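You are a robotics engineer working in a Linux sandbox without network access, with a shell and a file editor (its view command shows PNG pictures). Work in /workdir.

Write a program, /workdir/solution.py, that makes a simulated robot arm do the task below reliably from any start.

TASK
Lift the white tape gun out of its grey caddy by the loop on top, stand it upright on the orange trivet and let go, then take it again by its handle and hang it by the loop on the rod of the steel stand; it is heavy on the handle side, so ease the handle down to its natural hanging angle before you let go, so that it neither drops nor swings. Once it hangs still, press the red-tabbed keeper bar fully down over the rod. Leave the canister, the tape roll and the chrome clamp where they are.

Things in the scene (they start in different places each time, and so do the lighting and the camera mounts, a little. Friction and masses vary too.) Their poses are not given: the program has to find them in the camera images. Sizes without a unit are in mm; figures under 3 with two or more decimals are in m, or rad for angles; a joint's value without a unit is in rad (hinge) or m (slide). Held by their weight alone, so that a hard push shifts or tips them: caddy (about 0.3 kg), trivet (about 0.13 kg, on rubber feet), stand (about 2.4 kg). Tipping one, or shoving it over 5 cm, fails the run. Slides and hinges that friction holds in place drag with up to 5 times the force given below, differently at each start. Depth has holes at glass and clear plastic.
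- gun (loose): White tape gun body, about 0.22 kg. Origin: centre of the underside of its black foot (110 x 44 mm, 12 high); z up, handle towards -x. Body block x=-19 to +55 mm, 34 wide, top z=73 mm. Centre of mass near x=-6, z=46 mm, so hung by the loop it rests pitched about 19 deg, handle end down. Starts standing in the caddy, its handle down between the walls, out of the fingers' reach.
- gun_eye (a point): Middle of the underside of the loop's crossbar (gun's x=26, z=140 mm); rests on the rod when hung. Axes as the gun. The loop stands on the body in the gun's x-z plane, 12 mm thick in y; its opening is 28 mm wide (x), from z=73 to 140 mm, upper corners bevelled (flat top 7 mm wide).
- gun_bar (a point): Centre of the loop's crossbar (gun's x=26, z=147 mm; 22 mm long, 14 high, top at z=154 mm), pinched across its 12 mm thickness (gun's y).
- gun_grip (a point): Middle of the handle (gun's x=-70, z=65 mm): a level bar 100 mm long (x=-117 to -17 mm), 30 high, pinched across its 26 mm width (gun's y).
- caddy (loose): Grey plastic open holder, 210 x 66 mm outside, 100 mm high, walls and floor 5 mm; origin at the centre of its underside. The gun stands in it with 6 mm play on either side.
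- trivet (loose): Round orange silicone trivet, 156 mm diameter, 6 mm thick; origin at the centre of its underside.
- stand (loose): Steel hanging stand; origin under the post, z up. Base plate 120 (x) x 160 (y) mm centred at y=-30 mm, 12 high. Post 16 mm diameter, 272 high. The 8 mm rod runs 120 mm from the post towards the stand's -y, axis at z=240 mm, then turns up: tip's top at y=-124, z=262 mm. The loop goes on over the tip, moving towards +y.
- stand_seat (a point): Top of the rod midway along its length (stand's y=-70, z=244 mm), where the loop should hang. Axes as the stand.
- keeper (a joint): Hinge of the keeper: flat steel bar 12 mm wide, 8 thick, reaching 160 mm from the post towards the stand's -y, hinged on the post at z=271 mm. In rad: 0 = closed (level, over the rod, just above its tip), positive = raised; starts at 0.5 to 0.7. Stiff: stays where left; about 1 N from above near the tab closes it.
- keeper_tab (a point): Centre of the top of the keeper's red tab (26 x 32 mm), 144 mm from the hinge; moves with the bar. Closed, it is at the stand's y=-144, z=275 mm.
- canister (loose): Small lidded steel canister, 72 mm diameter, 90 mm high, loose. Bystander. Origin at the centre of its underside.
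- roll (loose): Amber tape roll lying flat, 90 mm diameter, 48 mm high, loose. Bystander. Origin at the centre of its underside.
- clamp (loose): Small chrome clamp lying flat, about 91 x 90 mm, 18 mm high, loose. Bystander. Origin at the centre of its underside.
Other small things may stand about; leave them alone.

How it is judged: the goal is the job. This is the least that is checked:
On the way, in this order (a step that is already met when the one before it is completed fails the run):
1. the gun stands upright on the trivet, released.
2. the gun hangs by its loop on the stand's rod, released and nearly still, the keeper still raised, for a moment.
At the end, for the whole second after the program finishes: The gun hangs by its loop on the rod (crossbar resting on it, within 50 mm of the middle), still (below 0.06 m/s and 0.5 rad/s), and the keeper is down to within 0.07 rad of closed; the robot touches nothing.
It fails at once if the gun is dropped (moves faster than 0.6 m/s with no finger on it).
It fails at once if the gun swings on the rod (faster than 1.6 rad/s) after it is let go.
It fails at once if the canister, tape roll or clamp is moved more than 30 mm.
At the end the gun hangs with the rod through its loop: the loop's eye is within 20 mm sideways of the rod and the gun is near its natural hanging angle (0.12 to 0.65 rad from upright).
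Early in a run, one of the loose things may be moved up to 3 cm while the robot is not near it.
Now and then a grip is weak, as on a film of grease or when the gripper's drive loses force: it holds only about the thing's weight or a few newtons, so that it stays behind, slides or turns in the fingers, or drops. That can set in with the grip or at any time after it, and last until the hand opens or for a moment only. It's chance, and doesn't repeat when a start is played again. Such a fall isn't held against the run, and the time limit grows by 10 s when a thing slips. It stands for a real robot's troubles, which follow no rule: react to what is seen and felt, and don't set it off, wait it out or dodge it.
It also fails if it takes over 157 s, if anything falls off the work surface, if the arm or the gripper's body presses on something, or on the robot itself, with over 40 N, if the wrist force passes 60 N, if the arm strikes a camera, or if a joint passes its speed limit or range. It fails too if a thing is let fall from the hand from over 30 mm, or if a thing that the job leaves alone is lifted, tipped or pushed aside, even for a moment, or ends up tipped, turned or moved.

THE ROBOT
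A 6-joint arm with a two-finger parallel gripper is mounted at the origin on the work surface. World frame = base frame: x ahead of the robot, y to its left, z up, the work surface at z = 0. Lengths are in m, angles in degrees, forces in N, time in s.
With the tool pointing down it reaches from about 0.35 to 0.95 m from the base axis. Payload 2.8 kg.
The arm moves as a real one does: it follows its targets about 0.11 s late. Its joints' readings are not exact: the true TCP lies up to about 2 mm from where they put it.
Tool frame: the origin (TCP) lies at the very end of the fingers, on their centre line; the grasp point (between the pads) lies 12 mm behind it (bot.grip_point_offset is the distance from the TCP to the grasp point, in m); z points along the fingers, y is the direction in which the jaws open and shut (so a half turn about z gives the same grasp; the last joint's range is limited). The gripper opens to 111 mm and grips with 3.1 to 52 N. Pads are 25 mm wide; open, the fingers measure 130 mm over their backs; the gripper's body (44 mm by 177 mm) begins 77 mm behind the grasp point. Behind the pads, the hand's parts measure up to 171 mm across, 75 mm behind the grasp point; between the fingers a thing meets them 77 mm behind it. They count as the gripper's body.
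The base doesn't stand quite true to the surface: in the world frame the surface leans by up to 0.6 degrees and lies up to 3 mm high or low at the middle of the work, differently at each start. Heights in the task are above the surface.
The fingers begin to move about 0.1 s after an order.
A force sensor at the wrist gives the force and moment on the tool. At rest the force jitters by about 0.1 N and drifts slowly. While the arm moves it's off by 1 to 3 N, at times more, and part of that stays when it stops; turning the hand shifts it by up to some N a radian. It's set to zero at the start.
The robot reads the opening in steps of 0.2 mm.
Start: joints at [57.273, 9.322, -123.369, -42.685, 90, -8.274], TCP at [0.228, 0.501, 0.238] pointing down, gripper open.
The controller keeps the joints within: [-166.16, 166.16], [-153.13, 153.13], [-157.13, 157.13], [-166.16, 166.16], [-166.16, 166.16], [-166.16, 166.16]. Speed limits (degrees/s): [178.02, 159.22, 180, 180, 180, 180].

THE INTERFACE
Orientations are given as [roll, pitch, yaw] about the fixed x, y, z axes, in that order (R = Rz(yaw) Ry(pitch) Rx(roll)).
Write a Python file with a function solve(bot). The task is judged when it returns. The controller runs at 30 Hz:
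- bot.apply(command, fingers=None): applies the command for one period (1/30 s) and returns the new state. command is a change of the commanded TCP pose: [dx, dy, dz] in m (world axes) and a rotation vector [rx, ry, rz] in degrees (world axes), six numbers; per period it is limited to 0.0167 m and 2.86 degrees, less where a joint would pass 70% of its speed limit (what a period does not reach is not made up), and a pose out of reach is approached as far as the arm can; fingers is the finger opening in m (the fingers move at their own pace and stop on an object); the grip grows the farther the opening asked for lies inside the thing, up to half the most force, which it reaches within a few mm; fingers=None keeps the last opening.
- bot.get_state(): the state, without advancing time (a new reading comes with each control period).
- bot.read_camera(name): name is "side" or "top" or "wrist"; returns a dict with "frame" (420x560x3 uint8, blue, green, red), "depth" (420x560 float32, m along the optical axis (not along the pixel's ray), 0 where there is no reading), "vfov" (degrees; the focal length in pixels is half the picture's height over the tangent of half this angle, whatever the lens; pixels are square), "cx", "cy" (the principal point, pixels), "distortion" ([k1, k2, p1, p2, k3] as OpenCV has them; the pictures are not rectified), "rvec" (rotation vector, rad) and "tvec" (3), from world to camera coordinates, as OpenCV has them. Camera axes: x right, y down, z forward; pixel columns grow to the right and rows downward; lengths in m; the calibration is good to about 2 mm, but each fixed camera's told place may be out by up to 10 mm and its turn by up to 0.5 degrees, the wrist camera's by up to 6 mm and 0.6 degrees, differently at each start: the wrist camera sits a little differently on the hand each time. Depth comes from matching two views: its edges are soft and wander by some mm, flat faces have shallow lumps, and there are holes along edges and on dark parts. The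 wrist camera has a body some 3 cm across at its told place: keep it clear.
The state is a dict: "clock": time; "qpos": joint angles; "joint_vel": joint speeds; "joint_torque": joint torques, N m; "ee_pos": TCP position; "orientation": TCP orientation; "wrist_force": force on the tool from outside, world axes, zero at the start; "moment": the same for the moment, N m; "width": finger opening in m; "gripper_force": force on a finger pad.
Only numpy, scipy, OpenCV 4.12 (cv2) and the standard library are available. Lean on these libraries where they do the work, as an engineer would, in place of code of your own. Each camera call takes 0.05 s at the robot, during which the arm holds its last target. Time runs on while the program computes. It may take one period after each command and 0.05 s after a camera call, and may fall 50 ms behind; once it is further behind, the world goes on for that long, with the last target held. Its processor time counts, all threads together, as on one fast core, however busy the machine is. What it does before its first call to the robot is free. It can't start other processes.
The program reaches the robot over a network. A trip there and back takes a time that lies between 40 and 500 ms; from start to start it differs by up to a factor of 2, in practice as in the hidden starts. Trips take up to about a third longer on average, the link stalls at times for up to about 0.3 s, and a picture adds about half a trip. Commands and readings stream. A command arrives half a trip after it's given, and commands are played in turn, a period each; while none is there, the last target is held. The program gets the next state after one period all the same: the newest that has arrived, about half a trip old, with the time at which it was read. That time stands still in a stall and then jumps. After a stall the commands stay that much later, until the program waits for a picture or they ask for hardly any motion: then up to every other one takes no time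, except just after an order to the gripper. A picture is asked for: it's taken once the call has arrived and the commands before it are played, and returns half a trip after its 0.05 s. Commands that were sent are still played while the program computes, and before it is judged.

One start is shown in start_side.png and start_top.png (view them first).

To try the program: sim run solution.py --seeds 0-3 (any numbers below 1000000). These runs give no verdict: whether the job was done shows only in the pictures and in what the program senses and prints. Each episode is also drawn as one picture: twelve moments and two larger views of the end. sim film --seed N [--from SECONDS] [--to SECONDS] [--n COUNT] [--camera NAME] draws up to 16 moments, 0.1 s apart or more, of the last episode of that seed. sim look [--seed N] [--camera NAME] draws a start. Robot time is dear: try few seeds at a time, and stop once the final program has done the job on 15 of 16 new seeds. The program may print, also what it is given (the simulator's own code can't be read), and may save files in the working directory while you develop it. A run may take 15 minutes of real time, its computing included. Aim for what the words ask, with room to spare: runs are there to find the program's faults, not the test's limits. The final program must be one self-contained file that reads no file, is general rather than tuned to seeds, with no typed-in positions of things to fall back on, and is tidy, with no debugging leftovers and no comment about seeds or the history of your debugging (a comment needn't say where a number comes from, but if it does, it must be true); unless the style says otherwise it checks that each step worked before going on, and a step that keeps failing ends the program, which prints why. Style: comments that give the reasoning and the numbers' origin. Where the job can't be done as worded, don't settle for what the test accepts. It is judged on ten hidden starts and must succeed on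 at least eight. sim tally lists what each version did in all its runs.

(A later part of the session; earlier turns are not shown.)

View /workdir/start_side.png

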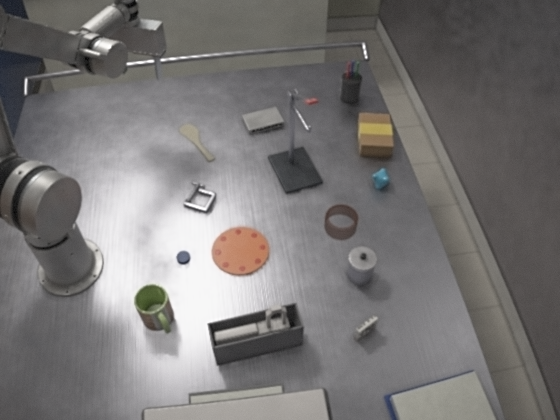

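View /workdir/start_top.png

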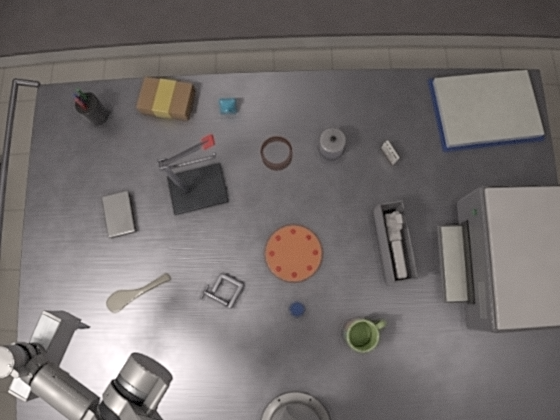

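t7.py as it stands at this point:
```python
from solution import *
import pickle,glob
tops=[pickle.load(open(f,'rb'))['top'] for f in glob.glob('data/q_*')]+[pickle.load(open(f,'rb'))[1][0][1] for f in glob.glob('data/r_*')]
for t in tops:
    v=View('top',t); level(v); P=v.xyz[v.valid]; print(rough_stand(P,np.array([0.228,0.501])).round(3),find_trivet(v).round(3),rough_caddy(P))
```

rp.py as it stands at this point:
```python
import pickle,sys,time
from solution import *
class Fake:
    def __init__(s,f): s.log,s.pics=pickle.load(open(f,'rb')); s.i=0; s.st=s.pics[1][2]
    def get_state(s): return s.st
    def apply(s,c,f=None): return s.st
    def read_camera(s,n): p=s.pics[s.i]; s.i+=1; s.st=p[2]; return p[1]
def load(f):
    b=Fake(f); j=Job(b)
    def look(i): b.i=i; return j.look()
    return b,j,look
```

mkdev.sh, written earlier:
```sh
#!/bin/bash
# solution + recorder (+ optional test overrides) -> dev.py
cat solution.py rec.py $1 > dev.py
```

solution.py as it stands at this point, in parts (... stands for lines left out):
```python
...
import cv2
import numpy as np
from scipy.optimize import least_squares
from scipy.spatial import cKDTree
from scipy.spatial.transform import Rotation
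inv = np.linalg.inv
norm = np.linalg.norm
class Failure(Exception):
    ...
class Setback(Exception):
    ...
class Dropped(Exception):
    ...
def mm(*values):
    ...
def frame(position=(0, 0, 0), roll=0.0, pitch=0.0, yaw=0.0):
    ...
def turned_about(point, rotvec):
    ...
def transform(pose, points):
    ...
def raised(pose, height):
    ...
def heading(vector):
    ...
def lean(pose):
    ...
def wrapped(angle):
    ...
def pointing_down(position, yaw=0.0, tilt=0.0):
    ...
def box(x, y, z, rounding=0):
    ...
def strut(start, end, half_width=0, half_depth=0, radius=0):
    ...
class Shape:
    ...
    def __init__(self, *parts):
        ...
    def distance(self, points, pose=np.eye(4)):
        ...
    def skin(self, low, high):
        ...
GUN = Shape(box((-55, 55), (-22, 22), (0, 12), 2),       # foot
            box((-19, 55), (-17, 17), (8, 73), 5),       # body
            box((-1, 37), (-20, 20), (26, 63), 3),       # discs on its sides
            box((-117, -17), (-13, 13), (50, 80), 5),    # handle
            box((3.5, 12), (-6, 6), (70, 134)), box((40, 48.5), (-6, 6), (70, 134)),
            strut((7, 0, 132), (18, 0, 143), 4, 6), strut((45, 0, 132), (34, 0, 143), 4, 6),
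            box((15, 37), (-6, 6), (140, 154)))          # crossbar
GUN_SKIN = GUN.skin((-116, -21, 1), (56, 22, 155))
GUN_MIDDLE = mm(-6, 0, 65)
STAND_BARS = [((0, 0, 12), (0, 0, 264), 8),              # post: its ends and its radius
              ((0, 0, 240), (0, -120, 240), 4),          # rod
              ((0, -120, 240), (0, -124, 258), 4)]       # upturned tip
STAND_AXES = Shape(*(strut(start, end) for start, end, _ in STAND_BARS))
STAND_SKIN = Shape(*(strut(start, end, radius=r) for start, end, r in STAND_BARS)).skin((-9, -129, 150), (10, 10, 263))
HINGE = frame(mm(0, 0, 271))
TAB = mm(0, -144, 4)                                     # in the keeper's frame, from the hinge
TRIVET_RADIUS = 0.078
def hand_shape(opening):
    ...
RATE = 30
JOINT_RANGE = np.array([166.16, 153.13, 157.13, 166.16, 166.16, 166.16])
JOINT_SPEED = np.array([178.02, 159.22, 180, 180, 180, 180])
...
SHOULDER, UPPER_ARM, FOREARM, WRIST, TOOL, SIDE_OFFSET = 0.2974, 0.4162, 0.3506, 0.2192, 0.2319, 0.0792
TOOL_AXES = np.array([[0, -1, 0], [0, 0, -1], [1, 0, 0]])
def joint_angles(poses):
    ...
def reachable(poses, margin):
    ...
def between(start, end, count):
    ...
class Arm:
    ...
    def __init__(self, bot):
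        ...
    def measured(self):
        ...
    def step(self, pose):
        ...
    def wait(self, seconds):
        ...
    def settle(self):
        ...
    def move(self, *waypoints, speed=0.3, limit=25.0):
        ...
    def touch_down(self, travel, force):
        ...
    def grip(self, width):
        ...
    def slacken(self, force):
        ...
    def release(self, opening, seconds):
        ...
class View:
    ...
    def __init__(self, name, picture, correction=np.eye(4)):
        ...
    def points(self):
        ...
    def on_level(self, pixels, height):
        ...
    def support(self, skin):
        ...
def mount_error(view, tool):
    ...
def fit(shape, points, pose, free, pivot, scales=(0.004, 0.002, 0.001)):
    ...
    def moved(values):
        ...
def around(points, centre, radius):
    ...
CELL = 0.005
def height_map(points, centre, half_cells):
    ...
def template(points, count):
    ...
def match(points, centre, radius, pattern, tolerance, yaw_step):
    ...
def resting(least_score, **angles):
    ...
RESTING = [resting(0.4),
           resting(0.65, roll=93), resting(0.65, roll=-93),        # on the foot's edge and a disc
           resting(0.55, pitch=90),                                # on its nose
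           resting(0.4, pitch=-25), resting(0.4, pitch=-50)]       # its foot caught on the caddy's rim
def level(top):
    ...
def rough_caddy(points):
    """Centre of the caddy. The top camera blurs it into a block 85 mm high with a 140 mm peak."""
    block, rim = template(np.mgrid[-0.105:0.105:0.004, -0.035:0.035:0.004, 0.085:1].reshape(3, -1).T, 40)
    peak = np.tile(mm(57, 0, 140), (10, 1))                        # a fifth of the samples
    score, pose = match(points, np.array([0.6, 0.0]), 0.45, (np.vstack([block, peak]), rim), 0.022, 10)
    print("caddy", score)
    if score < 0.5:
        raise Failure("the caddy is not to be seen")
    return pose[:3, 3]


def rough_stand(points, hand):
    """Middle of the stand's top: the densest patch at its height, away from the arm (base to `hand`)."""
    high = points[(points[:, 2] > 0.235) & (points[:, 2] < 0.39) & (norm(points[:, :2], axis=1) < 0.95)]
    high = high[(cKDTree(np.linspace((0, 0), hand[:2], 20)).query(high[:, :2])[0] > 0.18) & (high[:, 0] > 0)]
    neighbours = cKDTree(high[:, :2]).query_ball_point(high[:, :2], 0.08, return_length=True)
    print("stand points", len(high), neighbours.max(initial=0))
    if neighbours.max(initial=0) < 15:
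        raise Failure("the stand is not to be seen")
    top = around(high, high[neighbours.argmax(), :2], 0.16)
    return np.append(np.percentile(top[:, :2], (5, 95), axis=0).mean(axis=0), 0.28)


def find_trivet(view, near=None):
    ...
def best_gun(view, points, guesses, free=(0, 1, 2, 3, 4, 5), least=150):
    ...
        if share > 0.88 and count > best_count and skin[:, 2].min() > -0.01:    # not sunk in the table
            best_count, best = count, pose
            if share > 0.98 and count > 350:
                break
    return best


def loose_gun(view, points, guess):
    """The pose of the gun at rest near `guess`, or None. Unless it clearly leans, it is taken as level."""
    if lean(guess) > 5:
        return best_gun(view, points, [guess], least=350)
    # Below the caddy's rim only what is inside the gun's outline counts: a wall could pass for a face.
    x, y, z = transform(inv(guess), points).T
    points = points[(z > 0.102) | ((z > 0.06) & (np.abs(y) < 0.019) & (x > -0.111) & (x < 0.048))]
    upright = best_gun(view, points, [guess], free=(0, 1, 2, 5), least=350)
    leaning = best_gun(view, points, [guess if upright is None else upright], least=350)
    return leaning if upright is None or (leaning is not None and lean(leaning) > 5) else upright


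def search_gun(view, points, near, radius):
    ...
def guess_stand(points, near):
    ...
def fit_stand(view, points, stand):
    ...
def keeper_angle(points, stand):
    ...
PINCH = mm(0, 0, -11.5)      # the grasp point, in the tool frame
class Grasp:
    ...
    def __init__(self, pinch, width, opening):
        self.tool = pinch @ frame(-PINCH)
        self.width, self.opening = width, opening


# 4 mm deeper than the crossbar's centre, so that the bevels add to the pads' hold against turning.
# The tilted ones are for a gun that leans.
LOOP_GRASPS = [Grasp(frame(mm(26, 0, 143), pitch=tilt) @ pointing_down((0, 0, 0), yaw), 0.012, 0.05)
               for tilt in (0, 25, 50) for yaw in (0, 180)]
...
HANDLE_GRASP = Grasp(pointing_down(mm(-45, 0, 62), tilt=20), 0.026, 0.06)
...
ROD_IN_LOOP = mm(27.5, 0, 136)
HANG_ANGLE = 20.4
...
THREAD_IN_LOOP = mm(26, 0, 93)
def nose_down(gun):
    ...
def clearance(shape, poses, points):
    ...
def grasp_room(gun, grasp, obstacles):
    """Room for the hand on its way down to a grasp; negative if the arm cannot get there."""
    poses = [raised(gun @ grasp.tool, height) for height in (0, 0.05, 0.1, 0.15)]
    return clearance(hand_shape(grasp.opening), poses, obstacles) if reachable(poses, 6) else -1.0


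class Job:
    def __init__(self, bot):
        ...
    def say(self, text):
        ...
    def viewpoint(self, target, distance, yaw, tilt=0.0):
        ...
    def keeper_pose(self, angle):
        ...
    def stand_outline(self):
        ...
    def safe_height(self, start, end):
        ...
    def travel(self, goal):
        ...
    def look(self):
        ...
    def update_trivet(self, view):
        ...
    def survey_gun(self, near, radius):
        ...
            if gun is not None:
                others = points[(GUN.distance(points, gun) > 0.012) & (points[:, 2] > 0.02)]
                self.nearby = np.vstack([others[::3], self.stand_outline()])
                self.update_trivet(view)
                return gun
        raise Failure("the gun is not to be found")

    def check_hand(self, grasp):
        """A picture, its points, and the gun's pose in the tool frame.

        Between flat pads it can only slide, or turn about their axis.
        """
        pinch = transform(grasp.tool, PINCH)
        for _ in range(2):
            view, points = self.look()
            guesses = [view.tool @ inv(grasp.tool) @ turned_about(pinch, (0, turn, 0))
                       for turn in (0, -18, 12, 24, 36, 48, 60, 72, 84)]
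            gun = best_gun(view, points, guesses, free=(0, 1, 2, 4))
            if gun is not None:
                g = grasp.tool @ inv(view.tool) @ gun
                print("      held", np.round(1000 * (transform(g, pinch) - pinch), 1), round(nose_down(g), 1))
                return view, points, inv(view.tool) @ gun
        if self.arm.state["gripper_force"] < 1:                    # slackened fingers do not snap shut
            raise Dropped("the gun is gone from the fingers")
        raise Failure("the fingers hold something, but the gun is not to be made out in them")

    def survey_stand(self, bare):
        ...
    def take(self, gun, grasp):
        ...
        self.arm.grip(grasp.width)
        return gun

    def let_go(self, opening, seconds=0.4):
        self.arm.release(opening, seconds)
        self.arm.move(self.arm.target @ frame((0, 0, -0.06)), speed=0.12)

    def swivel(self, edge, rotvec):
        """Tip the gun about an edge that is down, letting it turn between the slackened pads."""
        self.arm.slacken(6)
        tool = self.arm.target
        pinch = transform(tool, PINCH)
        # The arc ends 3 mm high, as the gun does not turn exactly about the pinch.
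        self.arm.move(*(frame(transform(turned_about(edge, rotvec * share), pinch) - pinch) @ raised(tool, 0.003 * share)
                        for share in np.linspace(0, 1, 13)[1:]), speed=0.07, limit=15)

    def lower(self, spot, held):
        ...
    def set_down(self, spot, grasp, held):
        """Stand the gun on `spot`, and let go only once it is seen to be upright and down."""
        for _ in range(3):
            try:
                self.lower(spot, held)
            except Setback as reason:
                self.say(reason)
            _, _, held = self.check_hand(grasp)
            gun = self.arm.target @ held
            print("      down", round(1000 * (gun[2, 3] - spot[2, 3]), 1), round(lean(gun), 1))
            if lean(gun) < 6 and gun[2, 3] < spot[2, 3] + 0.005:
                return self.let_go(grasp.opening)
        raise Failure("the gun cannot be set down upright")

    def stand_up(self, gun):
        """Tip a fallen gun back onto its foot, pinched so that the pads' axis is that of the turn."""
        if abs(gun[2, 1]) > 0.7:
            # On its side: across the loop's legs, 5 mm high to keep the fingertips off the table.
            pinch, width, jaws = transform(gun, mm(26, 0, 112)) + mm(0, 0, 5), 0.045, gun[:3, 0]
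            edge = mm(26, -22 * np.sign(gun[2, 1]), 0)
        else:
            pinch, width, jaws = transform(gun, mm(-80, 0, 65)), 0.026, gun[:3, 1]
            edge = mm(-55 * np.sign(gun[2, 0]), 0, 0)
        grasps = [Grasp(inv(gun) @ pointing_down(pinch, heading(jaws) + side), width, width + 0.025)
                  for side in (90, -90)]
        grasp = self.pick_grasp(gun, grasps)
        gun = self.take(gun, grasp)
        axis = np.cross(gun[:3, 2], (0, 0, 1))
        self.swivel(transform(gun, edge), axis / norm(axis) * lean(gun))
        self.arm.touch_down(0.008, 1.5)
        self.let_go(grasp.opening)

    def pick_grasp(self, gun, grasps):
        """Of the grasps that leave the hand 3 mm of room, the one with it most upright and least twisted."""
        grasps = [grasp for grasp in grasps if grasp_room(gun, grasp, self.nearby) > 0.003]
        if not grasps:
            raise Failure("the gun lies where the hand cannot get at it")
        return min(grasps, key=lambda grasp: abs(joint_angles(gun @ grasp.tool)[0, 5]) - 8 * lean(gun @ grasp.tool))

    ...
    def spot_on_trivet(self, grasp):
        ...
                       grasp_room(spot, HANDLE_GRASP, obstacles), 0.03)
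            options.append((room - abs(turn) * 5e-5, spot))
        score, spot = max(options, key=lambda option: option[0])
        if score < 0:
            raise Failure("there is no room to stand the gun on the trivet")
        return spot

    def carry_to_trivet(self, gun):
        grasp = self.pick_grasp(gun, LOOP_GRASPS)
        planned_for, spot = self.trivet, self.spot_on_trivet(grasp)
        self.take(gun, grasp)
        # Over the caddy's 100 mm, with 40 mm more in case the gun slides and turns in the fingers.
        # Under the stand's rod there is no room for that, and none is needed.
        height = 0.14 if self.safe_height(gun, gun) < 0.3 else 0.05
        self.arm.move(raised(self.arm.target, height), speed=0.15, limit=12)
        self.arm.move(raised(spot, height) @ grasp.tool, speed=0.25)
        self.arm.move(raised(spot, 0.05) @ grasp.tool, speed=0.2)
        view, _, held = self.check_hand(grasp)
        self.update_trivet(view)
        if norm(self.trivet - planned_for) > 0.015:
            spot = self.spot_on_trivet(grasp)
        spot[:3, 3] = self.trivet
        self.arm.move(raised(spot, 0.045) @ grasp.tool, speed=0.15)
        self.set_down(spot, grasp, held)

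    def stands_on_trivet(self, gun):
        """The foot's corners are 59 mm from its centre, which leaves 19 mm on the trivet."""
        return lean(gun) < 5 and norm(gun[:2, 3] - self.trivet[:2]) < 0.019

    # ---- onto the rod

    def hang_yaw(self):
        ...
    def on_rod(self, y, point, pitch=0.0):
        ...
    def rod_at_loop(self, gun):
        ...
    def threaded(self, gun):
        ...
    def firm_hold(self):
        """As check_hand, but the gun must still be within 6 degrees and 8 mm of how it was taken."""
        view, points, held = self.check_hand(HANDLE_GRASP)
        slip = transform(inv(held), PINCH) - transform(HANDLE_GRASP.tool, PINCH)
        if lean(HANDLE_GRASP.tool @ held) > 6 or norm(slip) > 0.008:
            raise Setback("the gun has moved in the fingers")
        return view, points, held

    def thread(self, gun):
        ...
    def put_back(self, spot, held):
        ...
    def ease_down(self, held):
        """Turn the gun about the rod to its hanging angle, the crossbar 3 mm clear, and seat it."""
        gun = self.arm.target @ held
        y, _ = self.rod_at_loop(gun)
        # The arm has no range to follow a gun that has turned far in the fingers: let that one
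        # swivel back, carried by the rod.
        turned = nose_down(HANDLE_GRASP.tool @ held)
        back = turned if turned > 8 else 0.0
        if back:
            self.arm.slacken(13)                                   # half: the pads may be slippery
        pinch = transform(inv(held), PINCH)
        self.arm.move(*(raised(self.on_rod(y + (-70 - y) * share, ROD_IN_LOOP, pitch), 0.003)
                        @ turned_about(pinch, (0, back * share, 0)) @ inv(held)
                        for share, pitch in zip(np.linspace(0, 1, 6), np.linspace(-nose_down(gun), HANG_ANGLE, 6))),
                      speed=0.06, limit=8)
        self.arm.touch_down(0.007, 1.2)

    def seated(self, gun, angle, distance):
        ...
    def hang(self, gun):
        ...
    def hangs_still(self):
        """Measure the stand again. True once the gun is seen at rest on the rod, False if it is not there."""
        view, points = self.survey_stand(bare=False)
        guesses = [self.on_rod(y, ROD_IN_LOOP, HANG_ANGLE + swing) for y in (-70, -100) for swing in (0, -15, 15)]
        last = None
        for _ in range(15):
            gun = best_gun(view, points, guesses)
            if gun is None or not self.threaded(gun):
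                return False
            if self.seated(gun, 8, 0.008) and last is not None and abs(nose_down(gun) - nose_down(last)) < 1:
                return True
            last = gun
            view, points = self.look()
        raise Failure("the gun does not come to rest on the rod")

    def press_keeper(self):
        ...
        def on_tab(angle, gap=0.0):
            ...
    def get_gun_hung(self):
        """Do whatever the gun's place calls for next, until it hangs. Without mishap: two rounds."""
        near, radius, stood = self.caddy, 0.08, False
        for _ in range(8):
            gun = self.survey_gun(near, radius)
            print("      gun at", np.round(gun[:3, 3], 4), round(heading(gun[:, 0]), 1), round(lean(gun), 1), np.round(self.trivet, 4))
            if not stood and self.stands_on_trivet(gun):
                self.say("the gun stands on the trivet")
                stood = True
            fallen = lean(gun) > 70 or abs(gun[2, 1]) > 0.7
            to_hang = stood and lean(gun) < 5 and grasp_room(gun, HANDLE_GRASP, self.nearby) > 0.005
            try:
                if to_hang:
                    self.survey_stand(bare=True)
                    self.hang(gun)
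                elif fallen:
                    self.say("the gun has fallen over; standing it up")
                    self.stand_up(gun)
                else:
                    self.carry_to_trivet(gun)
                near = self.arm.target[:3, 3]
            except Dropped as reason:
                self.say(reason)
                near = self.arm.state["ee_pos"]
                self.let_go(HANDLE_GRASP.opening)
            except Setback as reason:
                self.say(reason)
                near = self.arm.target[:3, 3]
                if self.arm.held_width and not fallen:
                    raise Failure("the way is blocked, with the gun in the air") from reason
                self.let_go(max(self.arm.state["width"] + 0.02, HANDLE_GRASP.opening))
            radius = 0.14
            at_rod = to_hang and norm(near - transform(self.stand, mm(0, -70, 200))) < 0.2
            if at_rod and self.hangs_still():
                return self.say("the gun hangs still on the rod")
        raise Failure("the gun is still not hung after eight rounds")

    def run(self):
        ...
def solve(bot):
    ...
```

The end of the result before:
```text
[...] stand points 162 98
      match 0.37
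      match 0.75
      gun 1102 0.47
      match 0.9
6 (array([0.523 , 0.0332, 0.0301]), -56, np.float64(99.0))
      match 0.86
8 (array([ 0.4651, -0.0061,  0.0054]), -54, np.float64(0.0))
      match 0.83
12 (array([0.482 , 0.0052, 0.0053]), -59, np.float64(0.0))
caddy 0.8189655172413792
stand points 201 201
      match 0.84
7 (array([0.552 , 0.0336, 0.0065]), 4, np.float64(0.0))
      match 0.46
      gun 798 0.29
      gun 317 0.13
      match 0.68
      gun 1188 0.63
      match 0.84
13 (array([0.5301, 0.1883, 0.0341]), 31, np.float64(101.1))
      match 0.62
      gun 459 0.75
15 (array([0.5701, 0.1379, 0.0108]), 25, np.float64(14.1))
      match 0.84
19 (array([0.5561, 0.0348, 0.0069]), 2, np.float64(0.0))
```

```bash
cd /workdir; python3 - <<'E'
s=open('solution.py').read()
def sub(a,b):
    global s
    assert a in s,a
    s=s.replace(a,b)
def rep(a,b,new):
    global s
    i=s.index(a); j=s.index(b,i) if b else len(s); s=s[:i]+new+s[j:]
rep("    block, rim = template(","    print(\"caddy\"",'''    block = np.mgrid[-105:105:4, -35:35:4, 85:86].reshape(3, -1).T
    peak = np.mgrid[50:65:4, -4:5:4, 140:141].reshape(3, -1).T
    pattern = template(np.vstack([block, peak]) / 1000, 50)
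    score, pose = match(points, np.array([0.6, 0.0]), 0.45, pattern, 0.022, 10)    # all that is in reach ahead
''')
sub('''    # Below the caddy's rim only what is inside the gun's outline counts: a wall could pass for a face.
    x, y, z = transform(inv(guess), points).T
    points = points[(z > 0.102) | ((z > 0.06) & (np.abs(y) < 0.019) & (x > -0.111) & (x < 0.048))]
''','''    points = without_walls(points, guess)
''')
sub("def loose_gun(",'''def without_walls(points, gun):
    """Below the caddy's rim, keep only what is over the gun's top: a wall could pass for one of its faces."""
    x, y, z = transform(inv(gun), points).T
    return points[(z > 0.102) | ((z > 0.06) & (np.abs(y) < 0.019) & (x > -0.111) & (x < 0.048))]


def loose_gun(''')
sub("    def check_hand(self, grasp):","    def check_hand(self, grasp, walls=False):")
sub("            gun = best_gun(view, points, guesses, free=(0, 1, 2, 4))\n","            gun = best_gun(view, without_walls(points, guesses[0]) if walls else points, guesses, free=(0, 1, 2, 4))\n")
sub("        self.width, self.opening = width, opening\n",'''        self.width, self.opening = width, opening

    def slipped(self, held):
        """Whether the gun, at `held` in the tool frame, has turned or slid more than a fit is ever off."""
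        slide = transform(inv(held), PINCH) - transform(self.tool, PINCH)
        return lean(self.tool @ held) > 5 or norm(slide) > 0.004
''')
sub('''        slip = transform(inv(held), PINCH) - transform(HANDLE_GRASP.tool, PINCH)
        if lean(HANDLE_GRASP.tool @ held) > 6 or norm(slip) > 0.008:''','''        if HANDLE_GRASP.slipped(held):''')
sub("but the gun must still be within 6 degrees and 8 mm of how it was taken.","for the handle, but the gun must still be as it was taken.")
sub('''        self.take(gun, grasp)
        # Over''','''        gun = self.take(gun, grasp)
        # Check the hold while a fall would still be harmless.
        self.arm.move(raised(self.arm.target, 0.02), speed=0.08, limit=12)
        _, _, held = self.check_hand(grasp, walls=True)
        if grasp.slipped(held) and lean(gun) < 5:
            self.lower(gun, held)
            self.arm.release(grasp.opening, 0.4)
            raise Setback("the gun has moved in the fingers")
        # Over''')
sub("raised(self.arm.target, height), speed=0.15, limit=12)","raised(self.arm.target, height - 0.02), speed=0.15, limit=12)")
sub('''for height in (0, 0.05, 0.1, 0.15)]
    return clearance(hand_shape(grasp.opening), poses, obstacles) if reachable(poses, 6) else -1.0''',
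'''for height in (0, 0.05, 0.1, 0.15, 0.2, 0.25)]
    return clearance(hand_shape(grasp.opening), poses, obstacles) if reachable(poses[:4], 6) else -1.0''')
sub('''        gun = self.arm.target @ held
        y, _ = self.rod_at_loop(gun)
''','''        gun = self.arm.target @ held
        y, _ = self.rod_at_loop(gun)
        if y < -100:                                               # still beside the tip: clear it first
            self.arm.move(frame(self.stand[:3, 1] * (-100 - y) / 1000) @ self.arm.target, speed=0.035, limit=6)
            y = -100
''')
rep("        last = None\n","        raise Failure(\"the gun does not come",'''        last, misses = None, 0
        for _ in range(30):
            gun = best_gun(view, points, guesses)
            if gun is None or not self.threaded(gun):
                gun, misses = None, misses + 1
                if misses == 3:
                    return False
            elif self.seated(gun, 8, 0.008) and last is not None and abs(nose_down(gun) - nose_down(last)) < 1:
                return True
            last = gun
            view, points = self.look()
''')
open('solution.py','w').write(s)
E
python3 t7.py | grep -v "stand points" | awk 'NR%2{printf "%s ", substr($2,1,4)} !(NR%2){print $(NF-3),$(NF-2)}' | tr '\n' ';'; echo
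cat > te.py <<'E'

_th=Job.thread; _n={'a':0}
def thread(self,gun):
    _n['a']+=1; a=self.arm
    if _n['a']==1:
        e=transform(gun,mm(55,0,0)); t=raised(a.target,0.004)
        a.move(t,*[turned_about(e+[0,0,0.004],gun[:3,1]*k)@t for k in range(10,71,10)],speed=0.1)
        a.held_width=None; a.opening=0.05; a.wait(1.0); raise Dropped("test nose")
    _th(self,gun)
    for i in range(9): a.bot.apply(np.zeros(6), a.held_width+0.001)
    print("   injected drop on rod")
Job.thread=thread
E
./mkdev.sh te.py; sim run dev.py --seeds 14 | grep -v "stand support\|stand points\|   gun [0-9]\|  stand \["
```

```text
0.80 0.5 -0.225;0.86 0.5 -0.31;0.84 0.525 -0.31;0.81 0.535 -0.255;0.85 0.495 -0.24;0.80 0.5 -0.225;0.8 0.51 -0.26;0.82 0.545 -0.245;0.80 0.5 -0.225;0.79 0.51 -0.305;0.85 0.47 -0.32;0.85 0.465 -0.285;0.77 0.535 -0.28;0.85 0.495 -0.24;0.84 0.525 -0.31;0.82 0.54 -0.31;0.86 0.5 -0.31;0.81 0.48 -0.24;0.86 0.5 -0.31;
seed 14: stopped at 51.83 s: the arm or the gripper's body pressed on something with over 40 N (gripper body/arm wrist3 on gun_c2) (51.83 s, 1.48 s of it while the program computed)
  peaks (forces smoothed over 0.04 s; joint_speed as a share of its limit): {'wrist_N': 46.12, 'joint_speed': 0.54}
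  printed:
    caddy 0.8525
          match 0.6
          gun at [ 0.5579 -0.2846  0.0053] 16.3 0.0 [5.015e-01 1.000e-04 6.900e-03]
          take [ 0.5573 -0.2857  0.0051] 18.0
          held [-0.7  0.4  0. ] -0.5
          held [-0.6  0.5  0.1] -0.6
          held [-0.6  0.5  0.2] -0.2
          down -0.0 0.4
          match 0.83
          gun at [0.4986 0.003  0.0054] -44.4 0.0 [0.4985 0.0029 0.006 ]
      26.7 s  the gun stands on the trivet
          take [0.5002 0.0018 0.0048] -43.3
      38.2 s  test nose
          match 0.47
          match 0.38
          match 0.36
          match 0.77
          gun at [ 0.5497 -0.0366  0.063 ] 138.2 96.7 [0.499  0.0026 0.006 ]
      41.8 s  the gun has fallen over; standing it up
          take [ 0.5484 -0.0396  0.0619] 142.7
seed 14 drawn, picture: /workdir/pics/film_22_14.png
1 run
```

```bash
cd /workdir; sim film --seed 14 --from 45 --to 51.8 --n 16 --camera side
```

```text
picture: /workdir/pics/part_1_14.png
```

View /workdir/pics/part_1_14.png

View /workdir/pics/film_22_14.png

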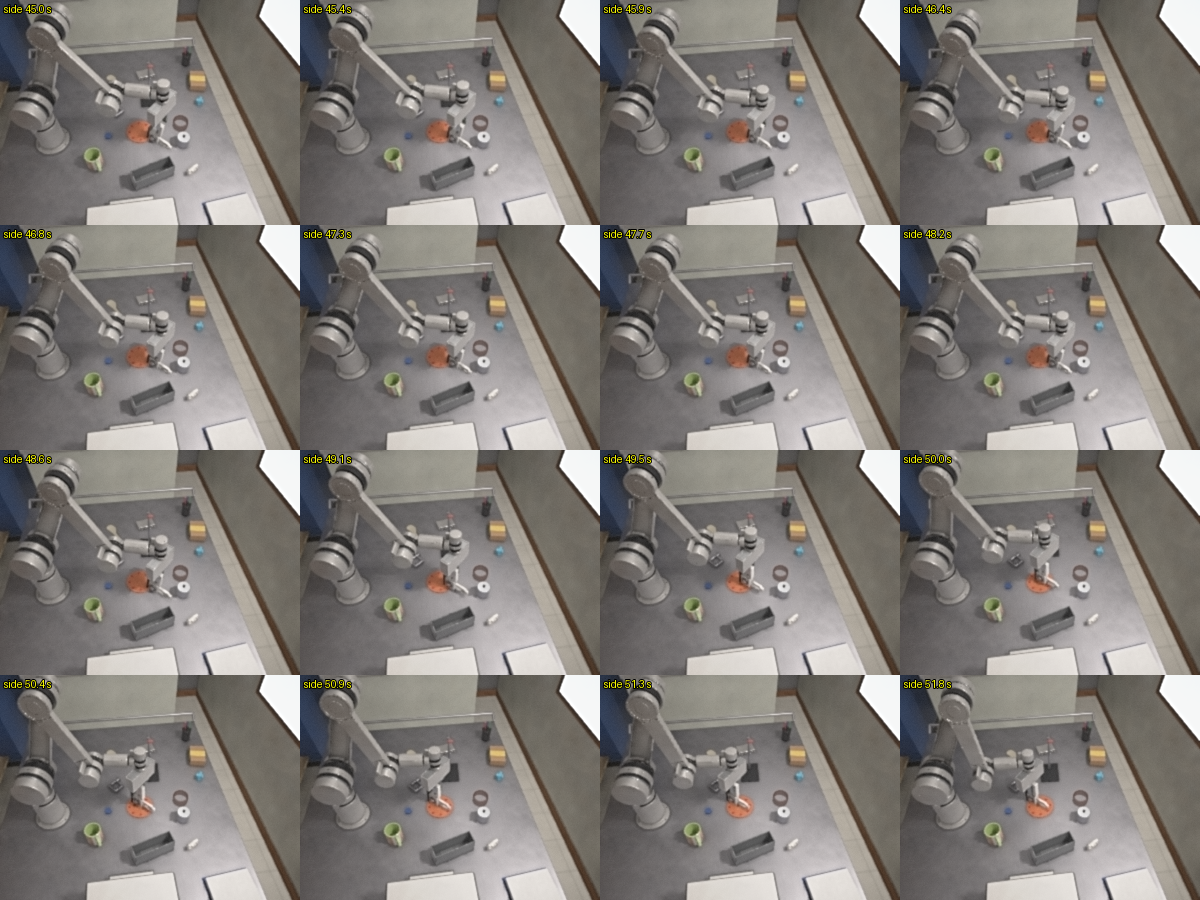

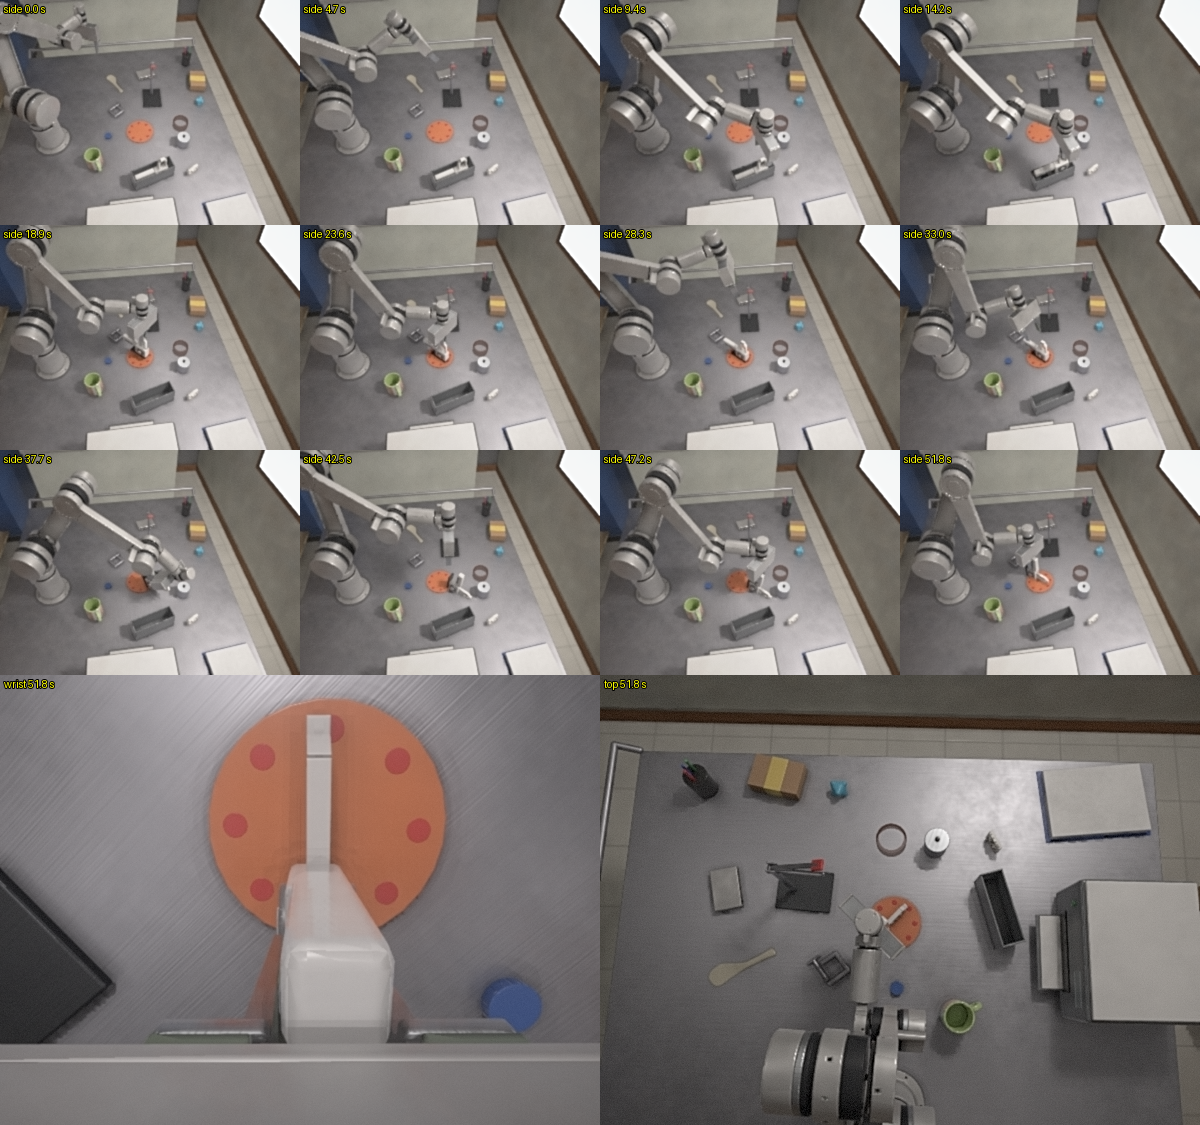

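```bash
cd /workdir; python3 - <<'E'
s=open('solution.py').read()
def sub(a,b):
    global s
    assert a in s,a
    s=s.replace(a,b)
def rep(a,b,new):
    global s
    i=s.index(a); j=s.index(b,i) if b else len(s); s=s[:i]+new+s[j:]
rep("    def swivel(","    def pick_grasp(",'''    def swivel(self, edge, rotvec, pressed=False):
        """Tip the gun about an edge that is down, letting it turn between the slackened pads.

        The arc ends 3 mm high, as the gun does not turn exactly about the pinch. If `pressed`,
        it runs 2 to 6 mm low instead: the pads slide, and their drag keeps the edge from skidding.
        """
        self.arm.slacken(6)
        tool = self.arm.target
        pinch = transform(tool, PINCH)
        rises = np.linspace(-0.002, -0.006, 12) if pressed else np.linspace(0, 0.003, 12)
        self.arm.move(*(frame(transform(turned_about(edge, rotvec * share), pinch) - pinch) @ raised(tool, rise)
                        for share, rise in zip(np.linspace(0, 1, 12), rises)), speed=0.07, limit=25 if pressed else 15)

    def lower(self, spot, held):
        """Bring the foot down on `spot`. A gun that has turned lands on an edge and is tipped back."""
        pitch = nose_down(self.arm.target @ held)
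        if abs(pitch) < 6:
            self.arm.move(raised(spot, 0.003) @ inv(held), speed=0.05, limit=10)
        else:
            self.say(f"the gun is turned {pitch:.0f} degrees; tipping it back on its edge")
            edge = mm(55 * np.sign(pitch), 0, 0)
            tool = spot @ turned_about(edge, (0, pitch, 0)) @ inv(held)
            self.arm.move(raised(tool, np.clip(self.arm.target[2, 3] - tool[2, 3], 0.001, 0.03)), speed=0.15)
            self.arm.move(raised(tool, 0.001), speed=0.04, limit=10)
            if pitch > 46:
                # The pinch is over the edge. If the gun did not turn, the rest of the arc would
                # drive its handle into the palm: go to 38 degrees only, and let the caller look.
                return self.swivel(transform(spot, edge), (38 - pitch) * spot[:3, 1], pressed=True)
            self.swivel(transform(spot, edge), -pitch * spot[:3, 1])
        self.arm.touch_down(0.008, 1.5)

    def set_down(self, spot, grasp, held):
        """Stand the gun on `spot`, and let go only once it is seen to be upright and down."""
        for _ in range(4):
            try:
                self.lower(spot, held)
            except Setback as reason:
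                self.say(reason)
            _, _, held = self.check_hand(grasp)
            gun = self.arm.target @ held
            print("      down", round(1000 * (gun[2, 3] - spot[2, 3]), 1), round(lean(gun), 1))
            if lean(gun) < 6 and gun[2, 3] < spot[2, 3] + 0.005:
                return self.let_go(grasp.opening)
        raise Failure("the gun cannot be set down upright")

    def raise_from_side(self, gun):
        """Pinch across the loop's legs, so that the pads' axis is that of the turn, and tip the gun up."""
        pinch = transform(gun, mm(26, 0, 112)) + mm(0, 0, 5)       # 5 mm high: fingertips off the table
        grasp = self.pick_grasp(gun, [Grasp(inv(gun) @ pointing_down(pinch, heading(gun[:, 0]) + side), 0.045, 0.07)
                                      for side in (90, -90)])
        gun = self.take(gun, grasp)
        axis = np.cross(gun[:3, 2], (0, 0, 1))
        self.swivel(transform(gun, mm(26, -22 * np.sign(gun[2, 1]), 0)), axis / norm(axis) * lean(gun))
        self.arm.touch_down(0.008, 1.5)
        self.let_go(grasp.opening)

    def raise_from_nose(self, gun):
        """Pinch the upturned handle from above: from there on it is a gun that has turned in the fingers."""
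        pinch, edge = mm(-70, 0, 65), mm(55, 0, 0)
        upright = Grasp(pointing_down(pinch), 0.026, 0.06)
        grasp = self.pick_grasp(gun, [Grasp(pointing_down(pinch, tilt=nose_down(gun)), 0.026, 0.06)])
        gun = self.take(gun, grasp)
        self.set_down(frame(transform(gun, edge), yaw=heading(gun[:, 1]) - 90) @ frame(-edge), upright, inv(grasp.tool))

''')
sub("for turn in (0, -18, 12, 24, 36, 48, 60, 72, 84)]","for turn in (0, -18, *range(12, 100, 12))]")
sub('''                    self.say("the gun has fallen over; standing it up")
                    self.stand_up(gun)''','''                    self.say("the gun has fallen over; standing it up")
                    (self.raise_from_side if on_side else self.raise_from_nose)(gun)''')
sub("            fallen = lean(gun) > 70 or abs(gun[2, 1]) > 0.7\n","            on_side = abs(gun[2, 1]) > 0.7\n            fallen = on_side or nose_down(gun) > 50\n")
open('solution.py','w').write(s)
E
./mkdev.sh te.py; sim run dev.py --seeds 14 | grep -v "stand support\|stand points\|   gun [0-9]\|  stand \["
```

```text
seed 14: ran (69.66 s, 3.24 s of it while the program computed)
  peaks (forces smoothed over 0.04 s; joint_speed as a share of its limit): {'wrist_N': 13.11, 'joint_speed': 0.55}
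  printed:
    caddy 0.8525
          match 0.59
          gun at [ 0.558 -0.285  0.005] 15.9 0.0 [0.5013 0.     0.0067]
          take [ 0.5573 -0.2856  0.0047] 17.9
          held [-1.2  0.5  0.3] -0.5
          held [-0.9  0.6  0.1] -0.2
          held [-1.4 -0.1  0.2] -0.1
          down -0.4 0.1
          match 0.85
          gun at [0.4992 0.0015 0.0051] -44.2 0.0 [0.4985 0.0028 0.0057]
      26.8 s  the gun stands on the trivet
          take [0.4998 0.001  0.0046] -43.9
      38.3 s  test nose
          match 0.44
          match 0.36
          match 0.35
          match 0.8
          gun at [ 0.5562 -0.0482  0.0611] 136.1 95.6 [0.4991 0.0027 0.0057]
      41.8 s  the gun has fallen over; standing it up
          take [ 0.5564 -0.0494  0.0603] 123.7
      46.8 s  the gun is turned 95 degrees; tipping it back on its edge
      47.6 s  the hand ran into something
          held [ 0.2 -1.1 -0.4] 95.8
          down 55.7 95.2
      48.4 s  the gun is turned 95 degrees; tipping it back on its edge
          held [ 0.1  1.1 -0. ] 95.3
          down 58.3 94.7
      54.2 s  the gun is turned 95 degrees; tipping it back on its edge
          held [-0.2  1.6  0.7] 98.3
          down 62.7 97.7
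      60.8 s  the gun is turned 98 degrees; tipping it back on its edge
          held [-1.3 -0.6  2.1] 95.2
          down 60.0 94.6
    Stopped: the gun cannot be set down upright.
    /workdir/data/r_179922800492.pkl
seed 14 drawn, picture: /workdir/pics/film_23_14.png
1 run
```

```bash
cd /workdir; python3 - <<'E'
s=open('solution.py').read()
def rep(a,b,new):
    global s
    i=s.index(a); j=s.index(b,i) if b else len(s); s=s[:i]+new+s[j:]
rep("    def raise_from_nose(","    def pick_grasp(",'''    def raise_from_nose(self, gun):
        """Take the upturned handle and tip the gun back, at first with the hand, as its edge would skid."""
        pinch, edge = mm(-70, 0, 65), mm(55, 0, 0)
        spot = frame(transform(gun, edge), yaw=heading(gun[:, 1]) - 90) @ frame(-edge)
        for forward, back in ((40, 20), (45, 0), (20, 30)):        # the hand's lean at first and at last
            first = Grasp(pointing_down(pinch, tilt=nose_down(gun) - forward), 0.026, 0.06)
            last = Grasp(pointing_down(pinch, tilt=back), 0.026, 0.06)
            if grasp_room(gun, first, self.nearby) > 0.003 and grasp_room(spot, last, self.nearby) > 0.003:
                break
        else:
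            raise Failure("the gun lies where the hand cannot get at it")
        self.take(gun, first)
        tool = self.arm.target
        self.arm.move(*(raised(turned_about(transform(spot, edge), -angle * spot[:3, 1]) @ tool, 0.006)
                        for angle in np.linspace(0, forward + back, 8)), speed=0.1, limit=15)
        self.set_down(spot, last, self.check_hand(last)[2])

''')
open('solution.py','w').write(s)
E
./mkdev.sh te.py; sim run dev.py --seeds 14 | grep -v "stand support\|stand points\|   gun [0-9]\|  stand \["
cat > tf.py <<'E'

_fh=Job.firm_hold; _n={'b':0}
def firm_hold(self):
    _n['b']+=1
    if _n['b']==2:
        a=self.arm; t=a.target; p=transform(t,PINCH)
        a.move(turned_about(p,-t[:3,1]*0+t[:3,1]*22)@t,speed=0.1)
        a.slacken(4.3); a.wait(1.5); a.opening=0.014; a.wait(0.6); a.move(t,speed=0.1)
    return _fh(self)
Job.firm_hold=firm_hold
E
./mkdev.sh tf.py; sim run dev.py --seeds 15 | grep -v "stand support\|stand points\|   gun [0-9]\|  stand \["
```

```text
seed 14: ran (119.17 s, 3.56 s of it while the program computed)
  peaks (forces smoothed over 0.04 s; joint_speed as a share of its limit): {'wrist_N': 11.91, 'joint_speed': 0.54}
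  printed:
    caddy 0.8525
          match 0.6
          gun at [ 0.5573 -0.2844  0.0055] 16.4 0.0 [5.014e-01 3.000e-04 7.000e-03]
          take [ 0.5575 -0.2855  0.0051] 17.9
          held [-1.4  0.6  0.1] -0.3
          held [-1.3  0.9  0.1] -0.4
          held [-1.4  0.2  0.1] -0.2
          down -0.2 0.2
          match 0.83
          gun at [0.4984 0.0021 0.0053] -44.0 0.0 [0.4985 0.0029 0.006 ]
      27.1 s  the gun stands on the trivet
          take [0.4992 0.001  0.0049] -43.3
      38.6 s  test nose
          match 0.47
          match 0.39
          match 0.36
          match 0.78
          gun at [ 0.5472 -0.0383  0.0629] 138.8 96.8 [0.499  0.0028 0.0059]
      42.2 s  the gun has fallen over; standing it up
          take [ 0.5477 -0.0381  0.0624] 135.7
          held [ 0.5  0.7 -0.2] 52.1
      49.6 s  the gun is turned 51 degrees; tipping it back on its edge
          held [-0.9  0.9  1.2] 39.4
          down 29.8 38.8
      53.7 s  the gun is turned 39 degrees; tipping it back on its edge
          held [-3.5  0.3 -0.7] 3.8
          down 0.6 3.1
          match 0.83
          gun at [0.4964 0.01   0.005 ] -42.6 0.0 [0.4971 0.0033 0.0057]
          take [0.4975 0.0085 0.0049] -42.4
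          held [-0.3  1.1  0.4] -0.7
          held [-0.3  0.9  0.4] -0.6
          held [-0.6  0.8  0.3] -0.5
          down -0.4 0.1
          match 0.86
          gun at [0.4987 0.0025 0.0053] -44.1 0.0 [0.4985 0.003  0.006 ]
          take [0.4997 0.0015 0.0049] -43.2
          held [ 1.  -0.1 -0.5] -0.4
          held [ 0.9 -0.3 -0.6] -0.4
          refit [  -1.6 -126.2  241.2]
       injected drop on rod
     100.0 s  the gun slipped out of the fingers
          seat -68 [-0.2  0.   0.1] -21.4 21.4
          seat -67 [ 0.3 -0.  -0.2] -21.0 21.0
     105.0 s  the gun hangs still on the rod
          seat -69 [ 0.9 -0.  -0.8] -21.2 21.2
          seat -68 [ 0.9  0.  -0.3] -20.9 21.0
     117.5 s  the keeper is down: done
    /workdir/data/r_179922817848.pkl
seed 14 drawn, picture: /workdir/pics/film_24_14.png
1 run
seed 15: ran (52.23 s, 2.21 s of it while the program computed)
  peaks (forces smoothed over 0.04 s; joint_speed as a share of its limit): {'wrist_N': 6.95, 'joint_speed': 0.49}
  printed:
    caddy 0.8400000000000001
          match 0.66
          gun at [ 0.5416 -0.2545 -0.0011] -21.6 0.0 [0.4844 0.0082 0.0045]
          take [ 0.5416 -0.2564 -0.0006] -20.1
          held [ 1.3  0.5 -0.2] 0.6
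          held [ 1.6 -0.4 -0.3] 0.7
          held [ 1.4  0.4 -0.2] 1.1
          down 1.4 0.4
          match 0.87
          gun at [0.4827 0.0085 0.0029] -59.1 0.0 [0.4812 0.0075 0.0024]
      25.8 s  the gun stands on the trivet
          take [0.4878 0.0088 0.0017] -58.4
          held [ 0.6 -0.8  0.5] 1.2
      42.2 s  the gun slipped out of the fingers
          match 0.45
          match 0.41
          match 0.39
          match 0.85
          gun at [0.4902 0.1748 0.052 ] 84.9 90.4 [0.4779 0.0074 0.0023]
      50.2 s  the gun has fallen over; standing it up
    Stopped: the gun lies where the hand cannot get at it.
    /workdir/data/r_179922825459.pkl
seed 15 drawn, picture: /workdir/pics/film_25_15.png
1 run
```

```bash
cd /workdir; cat > t12.py <<'E'
from rp import *
b,j,look=load('data/r_179922825459.pkl')
v,P=look(2); j.stand=fit_stand(v,P,guess_stand(P,j.stand_top)); j.keeper=keeper_angle(P,j.stand); print(j.stand[:3,3],heading(j.stand[:,0]))
v,P=look(len(b.pics)-1); gun=search_gun(v,P,np.array([0.5,0.15,0]),0.15); cv2.imwrite('m.png',b.pics[-1][1]['frame'])
o=P[(GUN.distance(P,gun)>0.012)&(P[:,2]>0.02)]; N=np.vstack([o[::3],j.stand_outline()])
pinch, edge = mm(-70, 0, 65), mm(55, 0, 0)
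spot = frame(transform(gun, edge), yaw=heading(gun[:, 1]) - 90) @ frame(-edge); print(spot[:3,3],heading(spot[:,0]))
for f in (45,40,30,20,0):
    g=Grasp(pointing_down(pinch, tilt=nose_down(gun) - f), 0.026, 0.06); print('f',f,round(grasp_room(gun,g,N),3),joint_angles(gun@g.tool).round())
for k in (0,20,30,40):
    g=Grasp(pointing_down(pinch, tilt=k), 0.026, 0.06); print('b',k,round(grasp_room(spot,g,N),3),joint_angles(spot@g.tool).round())
E
python3 t12.py
```

View /workdir/m.png

```text
caddy 0.8400000000000001
stand points 181 181
      stand support 175 1.0
[ 0.64848011  0.28330229 -0.00562521] -19.23130116575034
      match 0.5
      gun 259 0.18
      gun 233 0.17
      match 0.42
      match 0.39
      match 0.81
[ 0.44120782  0.20071265 -0.0029707 ] -26.817326941236395
f 45 -0.008 [[ -1.  36. -92.   4. 109.  18.]]
f 40 -0.014 [[ -0.  33. -97.  -3. 108.  20.]]
f 30 -0.02 [[   1.   29. -106.  -19.  104.   24.]]
f 20 -0.019 [[   3.   27. -114.  -34.  101.   28.]]
f 0 0.004 [[   6.   29. -128.  -67.   91.   33.]]
b 0 0.142 [[  21.   37. -148.  -95.   90.   48.]]
b 20 -1.0 [[  29.   54. -151. -127.   73.   55.]]
b 30 -1.0 [[  34.   63. -150. -139.   64.   57.]]
b 40 -1.0 [[  38.   71. -147. -149.   54.   58.]]
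```

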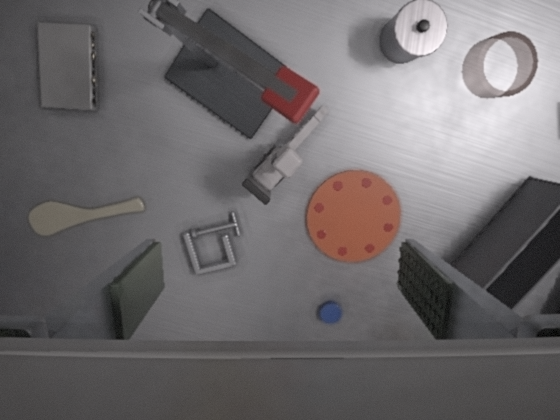

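```bash
cd /workdir; python3 - <<'E'
s=open('solution.py').read()
def sub(a,b):
    global s
    assert a in s,a
    s=s.replace(a,b)
def rep(a,b,new):
    global s
    i=s.index(a); j=s.index(b,i) if b else len(s); s=s[:i]+new+s[j:]
rep("    def raise_from_nose(","    def pick_grasp(","")
rep("    def carry_to_trivet(","    def stands_on_trivet(",'''    def carry(self, gun, tool):
        """Bring the gun from `gun` to 50 mm above the hand pose `tool` on the trivet."""
        arm = self.arm
        # Over the caddy's 100 mm, with 40 mm more in case the gun slides and turns in the fingers.
        # By the stand there is no room for that, nor for turning: come away low and straight first.
        by_stand = self.safe_height(gun, arm.target) > 0.3
        height = 0.05 if by_stand else 0.14
        arm.move(raised(arm.target, height - 0.02), speed=0.15, limit=12)
        if by_stand:
            arm.move(frame((self.trivet - gun[:3, 3]) * (1, 1, 0)) @ arm.target, speed=0.15, limit=12)
        arm.move(raised(tool, height), speed=0.25)
        arm.move(raised(tool, 0.05), speed=0.2)

    def carry_by_loop(self, gun):
        grasp = self.pick_grasp(gun, LOOP_GRASPS)
        spot = self.spot_on_trivet(grasp)
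        gun = self.take(gun, grasp)
        # Check the hold while a fall would still be harmless.
        self.arm.move(raised(self.arm.target, 0.02), speed=0.08, limit=12)
        _, _, held = self.check_hand(grasp, walls=True)
        if grasp.slipped(held) and lean(gun) < 5:
            self.lower(gun, held)
            self.arm.release(grasp.opening, 0.4)
            raise Setback("the gun has moved in the fingers")
        self.carry(gun, spot @ grasp.tool)
        view, _, held = self.check_hand(grasp)
        self.update_trivet(view)
        if norm(self.trivet - spot[:3, 3]) > 0.015:                # it has been moved: plan again
            spot = self.spot_on_trivet(grasp)
        spot[:3, 3] = self.trivet
        self.arm.move(raised(spot, 0.045) @ grasp.tool, speed=0.15)
        self.set_down(spot, grasp, held)

    def carry_from_nose(self, gun):
        """A gun on its nose skids rather than tips: take its handle and turn it 52 degrees with the hand."""
        pinch, pitch = mm(-70, 0, 65), nose_down(gun)
        for forward in (40, 20, 0):                                # the hand's lean when it takes it
            first, last = (Grasp(pointing_down(pinch, tilt=tilt - forward), 0.026, 0.06) for tilt in (pitch, 52))
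            if grasp_room(gun, first, self.nearby) > 0.003:
                break
        else:
            raise Failure("the gun lies where the hand cannot get at it")
        spot = self.spot_on_trivet(last)
        self.take(gun, first)
        self.arm.move(raised(self.arm.target, 0.02), speed=0.08, limit=12)
        self.carry(gun, spot @ turned_about(mm(55, 0, 0), (0, pitch - 52, 0)) @ first.tool)
        self.set_down(spot, last, self.check_hand(last)[2])

''')
rep("            on_side = abs(gun","            to_hang =","            on_side = abs(gun[2, 1]) > 0.7\n")
rep("                elif fallen:","                near = self.arm.target",'''                elif on_side:
                    self.say("the gun lies on its side; standing it up")
                    self.raise_from_side(gun)
                elif nose_down(gun) > 50:
                    self.say("the gun lies on its nose; standing it up")
                    self.carry_from_nose(gun)
                else:
                    self.carry_by_loop(gun)
''')
sub("if self.arm.held_width and not fallen:","if self.arm.held_width and not on_side:")
open('solution.py','w').write(s)
E
./mkdev.sh tf.py; sim run dev.py --seeds 15 | grep -v "stand support\|stand points\|   gun [0-9]\|  stand \[\|match"; sed -i 's/for i in range(9): a.bot/for i in range(0): a.bot/' te.py; ./mkdev.sh te.py;  sim run dev.py --seeds 16 | grep -v "stand support\|stand points\|   gun [0-9]\|  stand \[\|match"
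```

```text
seed 15: ran (52.47 s, 2.39 s of it while the program computed)
  peaks (forces smoothed over 0.04 s; joint_speed as a share of its limit): {'wrist_N': 6.59, 'joint_speed': 0.49}
  printed:
    caddy 0.8400000000000001
          gun at [ 0.5414 -0.2542 -0.0011] -21.7 0.0 [0.4844 0.0081 0.0044]
          take [ 0.5415 -0.2557 -0.0007] -21.0
          held [ 1.9  0.6 -0.2] 0.5
          held [ 2.   0.8 -0.2] 0.6
          held [ 1.8  0.4 -0.2] 1.0
          down 1.3 0.4
          gun at [0.4815 0.0079 0.0028] -59.5 0.0 [0.4811 0.0075 0.0024]
      26.4 s  the gun stands on the trivet
          take [0.4864 0.0079 0.0018] -58.2
          held [ 0.5 -0.4  0.1] 1.0
      42.8 s  the gun slipped out of the fingers
          gun at [0.4908 0.1702 0.0518] 78.4 90.1 [0.478  0.0075 0.0023]
      50.7 s  the gun lies on its nose; standing it up
    Stopped: the gun lies where the hand cannot get at it.
    /workdir/data/r_179922836947.pkl
seed 15 drawn, picture: /workdir/pics/film_26_15.png
1 run
seed 16: ran (123.42 s, 3.79 s of it while the program computed)
  peaks (forces smoothed over 0.04 s; joint_speed as a share of its limit): {'wrist_N': 16.67, 'joint_speed': 0.55}
  printed:
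    caddy 0.865
          gun at [ 0.5337 -0.2904  0.0102] -6.6 0.0 [0.4666 0.041  0.011 ]
          take [ 0.5331 -0.2897  0.0096] -6.7
          held [ 0.9  0.5 -0.8] 0.1
          held [ 0.9  0.3 -0.8] 0.2
          held [ 0.8 -0.6 -0.8] 0.3
          down -1.6 0.1
          gun at [0.4642 0.0468 0.01  ] -69.2 0.0 [0.4636 0.0467 0.0113]
      28.6 s  the gun stands on the trivet
          take [0.465  0.0474 0.009 ] -70.8
      40.6 s  test nose
          gun at [ 0.4884 -0.0047  0.0683] 112.1 97.0 [0.4648 0.0445 0.0112]
      44.6 s  the gun lies on its nose; standing it up
          take [ 0.4878 -0.0047  0.0674] 113.7
          held [0.7 1.3 0. ] 45.4
      55.0 s  the gun is turned 45 degrees; tipping it back on its edge
      60.0 s  the hand ran into something
          held [-0.5  0.7  0.5] 51.4
          down 39.6 51.4
      60.8 s  the gun is turned 51 degrees; tipping it back on its edge
          held [-1.8  0.1  3.9] 41.4
          down 31.6 41.4
      65.2 s  the gun is turned 41 degrees; tipping it back on its edge
          held [-4.5 -0.4  2.7] 4.1
          down 1.4 4.1
          gun at [0.4617 0.049  0.0102] -69.0 0.0 [0.463  0.0468 0.0114]
          take [0.462  0.05   0.0089] -69.3
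          held [ 0.9  0.6 -0.8] 0.3
          held [ 1.2  0.  -1. ] 0.1
          refit [   0.6 -125.2  240.1]
       injected drop on rod
          held [ 1.2  0.3 -0.9] 0.1
          held [ 1.2  0.3 -0.8] 0.0
          seat -70 [ 0.4 -0.   0.8] -20.5 20.5
          seat -70 [ 0.3  0.  -0.9] -20.7 20.7
          seat -71 [ 1.   0.  -0.7] -20.5 20.5
     107.2 s  the gun hangs still on the rod
          seat -73 [ 1.2  0.  -1.5] -20.8 20.8
          seat -70 [-0.2  0.  -1.5] -20.8 20.8
     121.3 s  the keeper is down: done
    /workdir/data/r_179922852037.pkl
seed 16 drawn, picture: /workdir/pics/film_27_16.png
1 run
```

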